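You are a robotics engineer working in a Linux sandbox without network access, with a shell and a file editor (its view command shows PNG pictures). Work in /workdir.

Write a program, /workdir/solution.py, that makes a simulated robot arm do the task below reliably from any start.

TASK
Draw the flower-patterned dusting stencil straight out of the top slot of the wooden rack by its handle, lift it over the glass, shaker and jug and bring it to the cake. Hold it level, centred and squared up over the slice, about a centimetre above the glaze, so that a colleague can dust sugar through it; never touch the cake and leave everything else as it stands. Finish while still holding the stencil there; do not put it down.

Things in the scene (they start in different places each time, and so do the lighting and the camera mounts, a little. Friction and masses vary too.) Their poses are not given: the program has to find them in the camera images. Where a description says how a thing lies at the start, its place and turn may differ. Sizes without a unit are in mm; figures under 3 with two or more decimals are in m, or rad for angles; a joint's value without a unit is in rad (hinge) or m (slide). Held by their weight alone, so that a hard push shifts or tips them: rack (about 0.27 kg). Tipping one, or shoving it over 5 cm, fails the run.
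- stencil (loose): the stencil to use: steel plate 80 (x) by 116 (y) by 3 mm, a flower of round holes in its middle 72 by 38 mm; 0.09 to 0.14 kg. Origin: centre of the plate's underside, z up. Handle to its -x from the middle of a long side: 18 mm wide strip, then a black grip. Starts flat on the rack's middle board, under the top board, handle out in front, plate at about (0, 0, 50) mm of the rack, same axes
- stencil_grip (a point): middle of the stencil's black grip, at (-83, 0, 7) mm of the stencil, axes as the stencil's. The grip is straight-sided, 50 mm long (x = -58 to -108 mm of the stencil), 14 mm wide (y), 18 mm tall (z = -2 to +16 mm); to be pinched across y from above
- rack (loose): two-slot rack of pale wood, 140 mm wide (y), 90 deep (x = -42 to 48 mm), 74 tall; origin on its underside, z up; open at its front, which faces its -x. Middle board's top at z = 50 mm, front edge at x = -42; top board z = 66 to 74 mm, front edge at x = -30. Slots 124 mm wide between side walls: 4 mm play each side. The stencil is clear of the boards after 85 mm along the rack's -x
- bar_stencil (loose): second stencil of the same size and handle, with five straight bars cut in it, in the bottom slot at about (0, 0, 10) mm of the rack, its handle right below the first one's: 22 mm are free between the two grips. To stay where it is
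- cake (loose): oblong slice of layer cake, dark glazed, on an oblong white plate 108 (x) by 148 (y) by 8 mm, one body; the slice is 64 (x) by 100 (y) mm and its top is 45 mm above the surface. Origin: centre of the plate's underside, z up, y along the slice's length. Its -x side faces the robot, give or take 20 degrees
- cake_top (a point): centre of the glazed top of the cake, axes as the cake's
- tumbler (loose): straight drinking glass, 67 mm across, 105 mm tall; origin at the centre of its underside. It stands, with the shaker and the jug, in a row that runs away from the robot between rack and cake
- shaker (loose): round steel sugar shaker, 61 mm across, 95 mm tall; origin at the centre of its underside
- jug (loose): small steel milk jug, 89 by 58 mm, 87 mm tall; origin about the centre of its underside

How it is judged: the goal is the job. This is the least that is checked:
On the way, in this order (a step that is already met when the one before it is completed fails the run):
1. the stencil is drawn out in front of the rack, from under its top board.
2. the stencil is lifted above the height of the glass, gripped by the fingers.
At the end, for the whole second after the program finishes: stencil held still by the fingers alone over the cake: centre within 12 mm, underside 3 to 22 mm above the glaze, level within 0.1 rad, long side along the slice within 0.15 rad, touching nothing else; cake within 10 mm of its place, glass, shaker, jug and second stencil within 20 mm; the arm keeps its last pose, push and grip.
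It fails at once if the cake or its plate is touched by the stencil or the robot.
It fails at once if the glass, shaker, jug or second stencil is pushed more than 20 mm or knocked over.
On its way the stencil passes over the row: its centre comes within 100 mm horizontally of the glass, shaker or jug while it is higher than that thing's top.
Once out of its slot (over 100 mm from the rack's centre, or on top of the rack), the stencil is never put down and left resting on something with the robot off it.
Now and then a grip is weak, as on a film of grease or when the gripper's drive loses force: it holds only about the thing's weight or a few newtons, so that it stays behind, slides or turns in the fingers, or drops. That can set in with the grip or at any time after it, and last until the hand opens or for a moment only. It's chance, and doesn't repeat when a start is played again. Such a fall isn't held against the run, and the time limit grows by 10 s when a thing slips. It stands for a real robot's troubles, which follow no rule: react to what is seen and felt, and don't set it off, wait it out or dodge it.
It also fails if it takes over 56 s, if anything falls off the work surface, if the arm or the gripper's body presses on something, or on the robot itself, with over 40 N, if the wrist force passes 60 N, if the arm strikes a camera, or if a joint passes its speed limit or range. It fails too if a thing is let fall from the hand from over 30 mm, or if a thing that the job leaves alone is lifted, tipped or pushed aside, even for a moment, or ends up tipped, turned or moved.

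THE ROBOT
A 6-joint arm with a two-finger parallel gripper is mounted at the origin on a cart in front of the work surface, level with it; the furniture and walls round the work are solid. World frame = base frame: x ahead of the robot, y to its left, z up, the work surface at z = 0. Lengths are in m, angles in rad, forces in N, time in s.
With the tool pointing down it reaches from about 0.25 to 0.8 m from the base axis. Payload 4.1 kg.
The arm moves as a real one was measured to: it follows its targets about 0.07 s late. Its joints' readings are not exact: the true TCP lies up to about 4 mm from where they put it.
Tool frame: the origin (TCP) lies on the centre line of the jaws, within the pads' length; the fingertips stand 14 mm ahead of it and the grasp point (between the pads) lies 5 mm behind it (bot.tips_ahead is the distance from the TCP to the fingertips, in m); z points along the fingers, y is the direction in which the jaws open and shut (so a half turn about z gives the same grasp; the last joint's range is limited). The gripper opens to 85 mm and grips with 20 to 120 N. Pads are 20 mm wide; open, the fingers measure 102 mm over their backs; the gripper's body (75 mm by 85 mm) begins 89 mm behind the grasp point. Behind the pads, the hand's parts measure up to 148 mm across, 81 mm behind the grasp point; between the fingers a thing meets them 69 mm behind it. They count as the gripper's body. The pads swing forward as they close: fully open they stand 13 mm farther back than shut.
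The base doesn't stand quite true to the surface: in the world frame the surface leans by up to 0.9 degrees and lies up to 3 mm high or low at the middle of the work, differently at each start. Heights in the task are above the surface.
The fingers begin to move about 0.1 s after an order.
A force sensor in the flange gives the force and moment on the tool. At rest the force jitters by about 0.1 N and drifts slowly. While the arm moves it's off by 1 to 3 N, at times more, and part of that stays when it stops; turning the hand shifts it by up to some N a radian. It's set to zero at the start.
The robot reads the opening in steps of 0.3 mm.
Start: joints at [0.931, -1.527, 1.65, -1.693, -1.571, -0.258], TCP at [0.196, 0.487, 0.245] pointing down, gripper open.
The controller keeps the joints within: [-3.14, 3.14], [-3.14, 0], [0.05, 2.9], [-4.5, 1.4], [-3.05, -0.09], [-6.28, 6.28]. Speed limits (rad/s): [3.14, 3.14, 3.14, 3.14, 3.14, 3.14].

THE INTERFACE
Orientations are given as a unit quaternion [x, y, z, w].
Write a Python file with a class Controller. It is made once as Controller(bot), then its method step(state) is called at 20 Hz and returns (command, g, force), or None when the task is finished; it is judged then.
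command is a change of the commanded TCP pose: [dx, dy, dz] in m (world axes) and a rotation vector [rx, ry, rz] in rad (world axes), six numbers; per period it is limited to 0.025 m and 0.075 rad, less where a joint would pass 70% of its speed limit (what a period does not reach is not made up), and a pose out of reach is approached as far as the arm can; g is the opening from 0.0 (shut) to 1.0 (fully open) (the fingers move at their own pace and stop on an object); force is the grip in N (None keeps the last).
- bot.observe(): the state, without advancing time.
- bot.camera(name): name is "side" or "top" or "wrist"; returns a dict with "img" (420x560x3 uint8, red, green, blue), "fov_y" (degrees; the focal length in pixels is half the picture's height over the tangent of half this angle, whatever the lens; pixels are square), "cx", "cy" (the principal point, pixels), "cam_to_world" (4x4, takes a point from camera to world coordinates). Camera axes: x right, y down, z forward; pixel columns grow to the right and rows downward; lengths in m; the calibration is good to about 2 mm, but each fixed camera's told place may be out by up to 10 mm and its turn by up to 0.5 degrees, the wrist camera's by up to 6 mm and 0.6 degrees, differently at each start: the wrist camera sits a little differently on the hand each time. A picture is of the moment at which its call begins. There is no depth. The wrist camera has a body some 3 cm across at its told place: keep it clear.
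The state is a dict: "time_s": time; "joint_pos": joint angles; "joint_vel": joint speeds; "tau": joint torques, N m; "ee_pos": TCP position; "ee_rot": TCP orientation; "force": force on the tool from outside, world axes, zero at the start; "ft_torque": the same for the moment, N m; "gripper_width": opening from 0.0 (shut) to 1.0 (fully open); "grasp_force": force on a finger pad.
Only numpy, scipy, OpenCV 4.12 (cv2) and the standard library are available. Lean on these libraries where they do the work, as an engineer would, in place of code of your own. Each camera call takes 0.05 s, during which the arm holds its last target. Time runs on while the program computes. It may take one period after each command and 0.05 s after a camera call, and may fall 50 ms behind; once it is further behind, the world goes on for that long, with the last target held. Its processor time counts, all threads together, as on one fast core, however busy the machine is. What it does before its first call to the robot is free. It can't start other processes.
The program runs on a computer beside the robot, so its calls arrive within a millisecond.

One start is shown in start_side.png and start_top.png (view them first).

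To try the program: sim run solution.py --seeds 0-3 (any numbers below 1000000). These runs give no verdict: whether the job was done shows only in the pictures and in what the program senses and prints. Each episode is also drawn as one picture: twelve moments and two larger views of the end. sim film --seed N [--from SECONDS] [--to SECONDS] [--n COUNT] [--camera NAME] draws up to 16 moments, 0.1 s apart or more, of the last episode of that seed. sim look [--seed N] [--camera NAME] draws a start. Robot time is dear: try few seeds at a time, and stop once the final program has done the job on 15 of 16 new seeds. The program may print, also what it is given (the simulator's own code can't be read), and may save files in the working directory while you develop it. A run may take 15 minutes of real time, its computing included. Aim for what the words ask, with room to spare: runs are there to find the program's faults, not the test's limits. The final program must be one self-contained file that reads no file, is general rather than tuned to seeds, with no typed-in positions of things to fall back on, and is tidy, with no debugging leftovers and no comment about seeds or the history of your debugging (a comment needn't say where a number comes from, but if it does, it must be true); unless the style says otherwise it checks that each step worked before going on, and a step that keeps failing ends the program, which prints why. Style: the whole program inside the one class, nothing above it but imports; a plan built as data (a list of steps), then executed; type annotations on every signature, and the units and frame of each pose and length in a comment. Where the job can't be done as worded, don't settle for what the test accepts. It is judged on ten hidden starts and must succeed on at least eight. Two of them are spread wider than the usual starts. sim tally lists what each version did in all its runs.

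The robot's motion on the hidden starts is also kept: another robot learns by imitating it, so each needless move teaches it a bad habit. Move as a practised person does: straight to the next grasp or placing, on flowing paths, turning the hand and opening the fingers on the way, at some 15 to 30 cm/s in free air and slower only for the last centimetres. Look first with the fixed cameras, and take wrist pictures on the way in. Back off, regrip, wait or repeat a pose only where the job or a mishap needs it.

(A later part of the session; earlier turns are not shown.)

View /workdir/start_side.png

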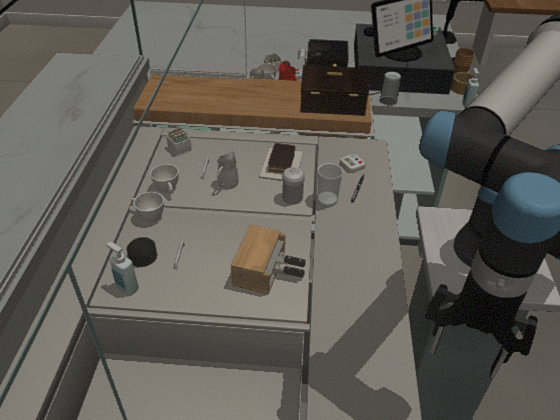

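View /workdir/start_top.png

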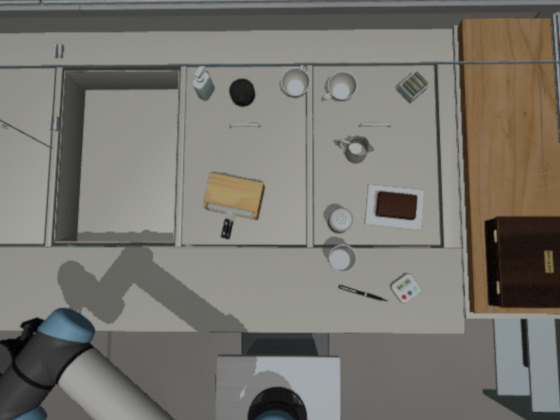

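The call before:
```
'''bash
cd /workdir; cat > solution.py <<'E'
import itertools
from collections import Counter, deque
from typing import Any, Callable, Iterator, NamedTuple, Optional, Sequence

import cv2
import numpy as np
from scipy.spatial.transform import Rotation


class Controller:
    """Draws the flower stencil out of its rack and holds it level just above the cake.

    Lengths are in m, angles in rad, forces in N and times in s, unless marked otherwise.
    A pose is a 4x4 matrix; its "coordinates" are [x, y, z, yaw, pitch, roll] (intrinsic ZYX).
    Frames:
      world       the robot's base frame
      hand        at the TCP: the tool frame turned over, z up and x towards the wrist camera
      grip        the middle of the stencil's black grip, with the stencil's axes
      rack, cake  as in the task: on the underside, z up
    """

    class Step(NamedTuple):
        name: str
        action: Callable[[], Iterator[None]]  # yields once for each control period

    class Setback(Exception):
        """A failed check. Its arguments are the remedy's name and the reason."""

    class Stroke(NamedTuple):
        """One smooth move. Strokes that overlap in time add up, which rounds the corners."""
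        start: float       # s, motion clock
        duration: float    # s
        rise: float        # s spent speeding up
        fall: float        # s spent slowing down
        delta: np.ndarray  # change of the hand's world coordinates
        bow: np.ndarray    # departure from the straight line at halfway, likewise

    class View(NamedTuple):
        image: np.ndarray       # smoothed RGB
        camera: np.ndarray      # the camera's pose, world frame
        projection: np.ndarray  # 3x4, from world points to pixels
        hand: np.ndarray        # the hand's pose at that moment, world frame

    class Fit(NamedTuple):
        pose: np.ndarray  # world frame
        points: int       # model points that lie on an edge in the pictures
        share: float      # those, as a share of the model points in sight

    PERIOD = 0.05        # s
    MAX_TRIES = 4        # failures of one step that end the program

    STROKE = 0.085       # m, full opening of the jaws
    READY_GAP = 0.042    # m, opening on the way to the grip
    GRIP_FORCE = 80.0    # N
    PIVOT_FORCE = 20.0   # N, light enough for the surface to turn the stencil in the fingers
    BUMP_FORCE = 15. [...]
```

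```text
seed 0: ran (12.69 s, 0.14 s of it while the program computed)
  peaks (forces smoothed over 0.04 s; joint_speed as a share of its limit): {'wrist_N': 3.84, 'joint_speed': 0.22}
  printed:
    t=4.94 pic4 hold [ 0.2  0.1  4.9  0.  -0.7  0. ] 80 d [ 0.5 -0.   1.2] dM -0.207 F 80
    t=5.04 pic5 hold [ 0.3  0.1  5.2  0.  -0.6  0. ] 109 d [ 0.5 -0.1  1.3] dM -0.048 F 80
    t=5.14 pic6 hold [ 0.3  0.1  5.2 -0.  -0.5  0. ] 127 d [ 0.5 -0.   1.2] dM 0.062 F 80
    t=5.24 pic7 hold [ 0.3  0.1  5.2 -0.  -0.5  0. ] 134 d [ 0.5 -0.   1.1] dM 0.025 F 80
    t=5.34 pic8 hold [ 0.3  0.1  5.5  0.  -0.4  0. ] 136 d [ 0.5 -0.   1.2] dM 0.019 F 80
    t=5.44 pic9 hold [ 0.4  0.1  5.4  0.  -0.3  0. ] 136 d [ 0.6 -0.   1.1] dM 0.004 F 80
    t=5.54 pic10 hold [ 0.4  0.1  5.3  0.  -0.4  0. ] 133 d [ 0.6 -0.   1. ] dM 0.011 F 80
    t=5.64 pic11 hold [ 0.4  0.1  5.6  0.  -0.2  0. ] 137 d [ 0.5 -0.   1. ] dM 0.023 F 80
    t=5.74 pic12 hold [ 0.4  0.1  5.6  0.  -0.1  0. ] 135 d [ 0.5 -0.   0.9] dM 0.002 F 80
    t=5.84 pic13 hold [ 0.4  0.1  5.4  0.  -0.2  0. ] 134 d [ 0.5 -0.   1. ] dM 0.017 F 80
    t=5.94 pic14 hold [ 0.4  0.1  5.7 -0.  -0.1  0. ] 132 d [0. 0. 0.] dM -0.003 F 80
    t=6.04 pic15 hold [ 0.4  0.1  5.6  0.  -0.   0. ] 134 d [ 0.   0.  -0.1] dM -0.020 F 80
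    t=6.14 pic16 hold [ 0.4  0.1  5.6  0.  -0.1  0. ] 135 d [ 0.  -0.   0.1] dM -0.010 F 80
    t=6.24 pic17 hold [0.4 0.1 5.8 0.  0.  0. ] 133 d [-0. -0. -0.] dM -0.035 F 80
    t=6.34 pic18 hold [ 0.4  0.1  5.6  0.  -0.   0. ] 131 d [ 0.   0.  -0.1] dM -0.016 F 80
    rack [649.8  79.8   5.5 -19.5] row 3 bow [ 0. 15.  0.]
    t=7.64 pic19 hold [ 0.4  0.1  5.5  0.  -0.3  0. ] 116 d [ 0.  -0.   0.3] dM -0.024 F 80
    t=7.74 pic20 hold [ 0.4  0.1  5.7  0.  -0.1  0.1] 121 d [ 0.   0.  -0.2] dM 0.021 F 80
    t=7.84 pic21 hold [ 0.4  0.2  5.8 -0.  -0.2  0.1] 118 d [0.  0.  0.2] dM -0.033 F 80
    t=7.94 pic22 hold [ 0.4  0.1  5.6  0.  -0.2  0.1] 117 d [-0.   0.  -0.1] dM 0.011 F 80
    t=8.04 pic23 hold [ 0.4  0.1  5.6  0.  -0.1  0.1] 112 d [ 0.  -0.  -0.1] dM -0.001 F 80
    t=8.14 pic24 hold [ 0.4  0.1  5.5  0.  -0.3  0.1] 116 d [-0.  -0.   0.1] dM -0.018 F 80
    t=8.24 pic25 hold [ 0.3  0.1  5.5  0.1 -0.2  0.2] 110 d [-0.   0.1 -0.2] dM -0.001 F 80
    t=8.34 pic26 hold [ 0.3  0.1  5.5  0.1 -0.1  0.2] 108 d [ 0.   0.  -0.1] dM 0.003 F 80
    t=8.44 pic27 hold [ 0.3  0.1  5.4  0.  -0.3  0.2] 99 d [-0.  -0.   0.1] dM 0.003 F 80
    t=8.54 pic28 hold [ 0.3  0.1  5.3  0.  -0.6  0.2] 89 d [ 0.1 -0.   0.3] dM 0.004 F 80
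    t=8.59 pic29 hold [ 0.3  0.   5.2 -0.  -0.8  0.2] 93 d [-0.  -0.1  0.2] dM 0.075 F 80
    t=8.84 pic30 hold [ 0.3  0.1  5.2  0.1 -0.3  0.2] 112 d [-0.1  0.2 -0.7] dM -0.051 F 80
    t=8.94 pic31 hold [ 0.4  0.   5.4  0.  -0.3  0.2] 125 d [ 0.1 -0.1  0.2] dM 0.036 F 80
    t=8.99 pic32 hold [ 0.3  0.1  5.4 -0.  -0.3  0.2] 131 d [-0.   0.   0.1] dM 0.047 F 80
    cake [ 640.9 -299.1   -0.9    9.1   -0.     0. ] d [ 7.1 -6.9 -6.4 -0.9] 83 0.78
    t=11.39 pic33 hold [ 0.4  0.1  5.5  0.  -0.2  0.2] 150 d [-0.   0.2 -0. ] dM 0.002 F 80
    Holding the stencil over the cake.
    file 37043
seed 1: ran (13.1 s, 0.2 s of it while the program computed)
  peaks (forces smoothed over 0.04 s; joint_speed as a share of its limit): {'wrist_N': 3.67, 'joint_speed': 0.27}
  printed:
    t=5.85 pic4 hold [ 0.6 -0.1  6.6  0.   0.6  0. ] 58 d [0.6 0.  0.9] dM 0.266 F 80
    t=5.95 pic5 hold [ 0.7  0.   6.4 -0.   0.5  0. ] 90 d [0.7 0.1 0.8] dM -0.052 F 80
    t=6.05 pic6 hold [ 0.7 -0.1  6.5  0.1  0.5  0. ] 108 d [0.7 0.2 0.9] dM 0.063 F 80
    t=6.15 pic7 hold [ 0.8 -0.   6.6  0.   0.5  0. ] 120 d [0.8 0.2 1. ] dM 0.018 F 80
    t=6.25 pic8 hold [ 0.8 -0.1  6.6  0.1  0.6  0. ] 118 d [0.8 0.2 0.9] dM 0.012 F 80
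    t=6.35 pic9 hold [ 0.8 -0.   6.6  0.1  0.5  0. ] 125 d [0.7 0.2 1.1] dM 0.011 F 80
    t=6.45 pic10 hold [ 0.7 -0.   6.5  0.   0.4  0. ] 121 d [0.7 0.2 1. ] dM 0.014 F 80
    t=6.55 pic11 hold [ 0.8 -0.   6.6  0.   0.6  0. ] 124 d [0.8 0.2 0.9] dM 0.017 F 80
    t=6.65 pic12 hold [ 0.7 -0.   6.3  0.   0.4  0. ] 122 d [0.7 0.1 0.9] dM 0.011 F 80
    t=6.75 pic13 hold [ 0.7  0.   6.4 -0.   0.4  0. ] 119 d [0.7 0.1 1. ] dM 0.019 F 80
    t=6.85 pic14 hold [ 0.7  0.   6.6 -0.1  0.5 -0. ] 117 d [ 0. -0.  0.] dM -0.001 F 80
    t=6.95 pic15 hold [ 0.7  0.   6.7 -0.   0.5 -0. ] 119 d [-0.  -0.   0.1] dM -0.012 F 80
    t=7.05 pic16 hold [ 0.8 -0.   6.7 -0.   0.5 -0. ] 121 d [ 0.   0.  -0.1] dM -0.021 F 80
    t=7.15 pic17 hold [ 0.8 -0.   6.8  0.   0.6 -0.1] 125 d [-0.  0.  0.] dM -0.020 F 80
    t=7.25 pic18 hold [ 0.7 -0.1  6.9  0.   0.8 -0.1] 118 d [-0.  -0.  -0.2] dM -0.030 F 80
    rack [ 638.4 -231.3    0.4   17.9] row 3 bow [0. 0. 0.]
    t=9.15 pic19 hold [ 0.6  0.   6.5  0.1  1.1 -0.1] 109 d [-0.1  0.3 -0.9] dM -0.015 F 80
    t=9.40 pic20 hold [ 0.7  0.1  7.   0.1  1.1 -0.1] 130 d [0.1 0.  0.6] dM 0.021 F 80
    cake [645.6 190.5  -2.  -22.9   0.   -0.1] d [-0.8  5.8 -2.5  2.1] 117 0.87
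    t=11.75 pic21 hold [ 0.8 -0.   6.7  0.1  1.  -0.1] 162 d [ 0.1 -0.2 -0.2] dM -0.014 F 80
    Holding the stencil over the cake.
    file 38183
seed 2: ran (13.37 s, 0.12 s of it while the program computed)
  peaks (forces smoothed over 0.04 s; joint_speed as a share of its limit): {'wrist_N': 3.59, 'joint_speed': 0.2}
  printed:
    t=4.88 pic4 hold [ 0.1  0.   5.1  0.  -0.8 -0. ] 68 d [0.3 0.  1.5] dM 0.174 F 80
    t=4.97 pic5 hold [-0.   0.   4.9 -0.  -0.8 -0. ] 90 d [0.2 0.  1.3] dM -0.060 F 80
    t=5.08 pic6 hold [ 0.1  0.   5.1 -0.  -0.7 -0. ] 110 d [0.3 0.  1.3] dM 0.073 F 80
    t=5.17 pic7 hold [ 0.1  0.   5.1 -0.  -0.7 -0. ] 132 d [0.3 0.  1.3] dM 0.029 F 80
    t=5.28 pic8 hold [ 0.1  0.   5.1  0.  -0.7 -0. ] 132 d [0.3 0.  1.3] dM 0.007 F 80
    t=5.38 pic9 hold [ 0.1  0.   5.3  0.  -0.5 -0. ] 135 d [0.3 0.  1.2] dM 0.016 F 80
    t=5.47 pic10 hold [ 0.1  0.   5.   0.  -0.7 -0. ] 131 d [0.3 0.  1.2] dM 0.017 F 80
    t=5.58 pic11 hold [ 0.1  0.   5.2  0.  -0.6 -0. ] 133 d [0.3 0.  1.2] dM 0.005 F 80
    t=5.67 pic12 hold [ 0.1  0.   5.3  0.  -0.4 -0. ] 132 d [0.3 0.  1.1] dM 0.009 F 80
    t=5.78 pic13 hold [ 0.1  0.   5.2  0.  -0.6 -0. ] 129 d [0.3 0.  1.2] dM 0.013 F 80
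    t=5.88 pic14 hold [ 0.1  0.   5.2  0.  -0.5 -0.1] 131 d [-0.  0.  0.] dM 0.010 F 80
    t=5.97 pic15 hold [ 0.1  0.   5.3  0.  -0.5 -0.1] 130 d [ 0. -0. -0.] dM -0.004 F 80
    t=6.08 pic16 hold [ 0.1  0.   5.1  0.  -0.6 -0.1] 130 d [-0.  0.  0.] dM -0.004 F 80
    t=6.17 pic17 hold [ 0.1  0.   5.2  0.1 -0.5 -0.1] 132 d [ 0. -0. -0.] dM -0.019 F 80
    t=6.28 pic18 hold [ 0.1  0.   5.3  0.1 -0.5 -0.1] 131 d [ 0.  0. -0.] dM -0.036 F 80
    t=6.38 pic19 hold [ 0.1  0.   5.3  0.  -0.4 -0.2] 129 d [-0. -0. -0.] dM -0.019 F 80
    rack [659.4 103.8   2.8 -16.5] row 3 bow [ 60. -15.   0.]
    t=7.22 pic20 hold [ 0.1  0.   5.   0.1 -0.7 -0.2] 85 d [0.  0.  0.1] dM -0.221 F 80
    t=7.33 pic21 hold [ 0.1 -0.   5.5  0.1 -0.3 -0.2] 108 d [-0.  -0.1 -0.2] dM 0.077 F 80
    t=7.42 pic22 hold [ 0.1  0.1  5.2  0.1 -0.5 -0.2] 111 d [0.1 0.1 0.1] dM -0.084 F 80
    t=7.53 pic23 hold [ 0.1  0.1  5.3  0.  -0.5 -0.2] 117 d [-0.  0. -0.] dM -0.024 F 80
    t=7.62 pic24 hold [ 0.  -0.   5.1  0.1 -0.5 -0.2] 114 d [-0.1 -0.  -0.1] dM -0.016 F 80
    t=7.72 pic25 hold [ 0.2  0.   5.4  0.1 -0.3 -0.2] 125 d [ 0.1 -0.   0. ] dM -0.020 F 80
    t=7.83 pic26 hold [ 0.1  0.   5.2  0.1 -0.4 -0.2] 116 d [-0.1  0.  -0.1] dM 0.002 F 80
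    t=7.92 pic27 hold [-0.   0.   5.   0.1 -0.5 -0.2] 113 d [-0.  0. -0.] dM -0.005 F 80
    t=8.03 pic28 hold [ 0.2 -0.   5.4  0.1 -0.3 -0.1] 118 d [ 0.1 -0.1  0.1] dM -0.006 F 80
    t=8.12 pic29 hold [ 0.2  0.   5.5  0.  -0.3 -0.1] 110 d [-0.  -0.   0.1] dM -0.017 F 80
    t=8.22 pic30 hold [ 0.2  0.1  5.5  0.  -0.3 -0.1] 120 d [0.  0.1 0.1] dM -0.013 F 80
    t=8.32 pic31 hold [ 0.1  0.1  5.5  0.  -0.4 -0.1] 120 d [-0. -0.  0.] dM -0.008 F 80
    t=8.43 pic32 hold [ 0.1  0.1  5.4  0.  -0.4 -0.2] 118 d [-0.   0.  -0.1] dM 0.001 F 80
    t=8.53 pic33 hold [ 0.1  0.1  5.3  0.  -0.5 -0.2] 106 d [ 0.  -0.   0.1] dM -0.004 F 80
    t=8.62 pic34 hold [ 0.   0.1  5.2  0.  -0.5 -0.2] 110 d [-0.1  0.  -0.1] dM -0.017 F 80
    t=8.72 pic35 hold [ 0.1  0.1  5.2  0.  -0.5 -0.2] 110 d [ 0.  -0.   0.1] dM -0.001 F 80
    t=8.78 pic36 hold [ 0.1  0.   5.3  0.  -0.3 -0.2] 113 d [ 0.  -0.1 -0.3] dM 0.135 F 80
    t=8.93 pic37 hold [ 0.2  0.1  5.7  0.1 -0.3 -0.2] 115 d [0.1 0.1 0.4] dM -0.070 F 80
    t=9.12 pic38 hold [ 0.1  0.1  5.4  0.  -0.5 -0.2] 117 d [-0.1 -0.1  0. ] dM -0.059 F 80
    t=9.18 pic39 hold [ 0.2  0.1  5.5 -0.  -0.4 -0.2] 122 d [ 0.  -0.1 -0.1] dM 0.041 F 80
    cake [ 626.9 -266.5   -3.2  -21.9   -0.     0. ] d [ 3.5 -6.2 -6.1 -1.9] 96 0.89
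    t=9.28 pic40 hold [ 0.1  0.1  5.4  0.  -0.4 -0.2] 119 d [-0.   0.1 -0. ] dM 0.079 F 80
    t=9.43 pic41 hold [ 0.1  0.2  5.3  0.  -0.5 -0.2] 122 d [0.  0.  0.1] dM -0.045 F 80
    t=9.62 pic42 hold [ 0.1  0.1  5.2  0.1 -0.5 -0.2] 113 d [-0.  -0.  -0.1] dM -0.071 F 80
    t=9.72 pic43 hold [ 0.   0.   5.1  0.1 -0.8 -0.2] 117 d [-0.1 -0.   0.2] dM 0.053 F 80
    t=9.82 pic44 hold [ 0.   0.   5.   0.1 -0.8 -0.2] 112 d [0.  0.1 0. ] dM -0.027 F 80
    t=9.93 pic45 hold [-0.1 -0.   4.7  0.2 -1.  -0.2] 121 d [-0.1  0.1 -0.1] dM 0.012 F 80
    t=10.03 pic46 hold [-0.1  0.   4.5  0.2 -1.  -0.2] 119 d [-0.   0.1 -0.2] dM 0.005 F 80
    t=10.12 pic47 hold [-0.1 -0.1  4.8  0.2 -0.8 -0.2] 122 d [-0.  -0.2 -0. ] dM 0.009 F 80
    t=12.07 pic48 hold [ 0.1  0.   5.3  0.1 -0.5 -0.2] 148 d [ 0.1 -0.1  0.2] dM -0.013 F 80
    Holding the stencil over the cake.
    file 35100
seed 3: ran (16.25 s, 0.4 s of it while the program computed)
  peaks (forces smoothed over 0.04 s; joint_speed as a share of its limit): {'wrist_N': 6.4, 'joint_speed': 0.24}
  printed:
    t=6.07 pic4 hold [-0.  -0.1  2.6  0.1  1.4  0. ] 60 d [-0.1 -0.1 -4.2] dM 0.054 F 86
    t=6.07 pic4 inhand [-0.1 -0.1  2.9 -0.   1.7  0. ] 0.25
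    Step 'draw': the stencil has slipped in the fingers; next: slide back.
    t=8.70 pic6 hold [-0.3 -0.   3.6 -0.  -1.4  0. ] 72 d [-0.1 -0.2  0.8] dM 0.135 F 81
    t=8.80 pic7 hold [-0.1 -0.1  3.8 -0.  -1.8  0. ] 93 d [ 0.2 -0.1  1.6] dM -0.039 F 81
    t=8.90 pic8 hold [-0.2 -0.1  3.8 -0.  -1.5  0. ] 122 d [ 0.1 -0.2  1. ] dM 0.061 F 81
    t=9.00 pic9 hold [-0.1 -0.1  3.7 -0.  -1.7  0. ] 127 d [ 0.1 -0.2  1.2] dM 0.022 F 81
    t=9.10 pic10 hold [-0.  -0.1  3.9 -0.  -1.5  0. ] 136 d [ 0.2 -0.2  1.2] dM 0.023 F 81
    t=9.20 pic11 hold [-0.1 -0.1  4.  -0.  -1.3  0. ] 135 d [ 0.1 -0.2  1. ] dM 0.016 F 81
    t=9.30 pic12 hold [-0.1 -0.1  4.2 -0.  -1.1  0. ] 132 d [ 0.2 -0.2  0.9] dM 0.010 F 81
    t=9.40 pic13 hold [-0.  -0.1  4.1  0.  -1.2  0. ] 130 d [ 0.2 -0.1  1. ] dM 0.010 F 81
    t=9.50 pic14 hold [-0.  -0.1  4.2 -0.  -1.2  0. ] 130 d [ 0.2 -0.1  1.1] dM 0.015 F 81
    t=9.60 pic15 hold [-0.  -0.1  4.2 -0.  -1.1  0. ] 132 d [ 0.2 -0.1  1. ] dM 0.008 F 81
    t=9.70 pic16 hold [-0.  -0.   4.2 -0.  -1.1  0. ] 134 d [-0. -0. -0.] dM -0.003 F 81
    t=9.80 pic17 hold [-0.  -0.   4.2 -0.  -1.3  0. ] 132 d [0.  0.  0.2] dM -0.015 F 81
    t=9.90 pic18 hold [-0.1 -0.   4.  -0.  -1.3  0. ] 130 d [-0.   0.  -0.1] dM -0.014 F 81
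    t=10.00 pic19 hold [-0.1 -0.   3.8 -0.  -1.6  0. ] 130 d [-0.   0.   0.2] dM -0.034 F 81
    t=10.10 pic20 hold [-0.1 -0.1  3.9 -0.  -1.5  0. ] 132 d [-0.  -0.  -0.1] dM -0.016 F 81
    rack [ 634.2 -287.1    0.1    3.1] row 3 bow [0. 0. 0.]
    t=10.90 pic21 hold [-0.  -0.1  4.1 -0.  -1.2  0. ] 119 d [ 0.1 -0.  -0.2] dM -0.081 F 81
    t=11.05 pic22 hold [-0.  -0.1  4.  -0.  -1.4  0. ] 114 d [ 0.  -0.   0.1] dM 0.048 F 81
    t=12.20 pic23 hold [ 0.1 -0.   4.5 -0.1 -0.6  0. ] 113 d [ 0.1  0.  -0.6] dM 0.001 F 81
    t=12.45 pic24 hold [ 0.1  0.1  4.4 -0.1 -1.1  0.1] 121 d [0.  0.1 0.6] dM 0.014 F 81
    cake [567.  213.3  -0.2 -14.5  -0.   -0. ] d [ 4.8  8.4 -0.3  0.5] 109 0.82
    t=12.65 pic25 hold [ 0.   0.   4.2 -0.1 -1.2  0.1] 128 d [-0. -0. -0.] dM 0.003 F 81
    t=12.85 pic26 hold [ 0.  -0.   4.1 -0.1 -1.2  0.1] 134 d [-0.  -0.  -0.1] dM 0.011 F 81
    t=13.05 pic27 hold [-0.  -0.   4.2 -0.1 -1.1  0.1] 126 d [-0.1 -0.  -0.1] dM 0.013 F 81
    t=13.25 pic28 hold [ 0.   0.   4.3 -0.1 -0.9  0.1] 131 d [ 0.  -0.  -0.2] dM -0.003 F 81
    t=14.95 pic29 hold [ 0.  -0.1  4.4 -0.  -0.5  0.1] 148 d [-0.1 -0.  -0.4] dM 0.004 F 81
    Holding the stencil over the cake.
    file 34881
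4 run
```

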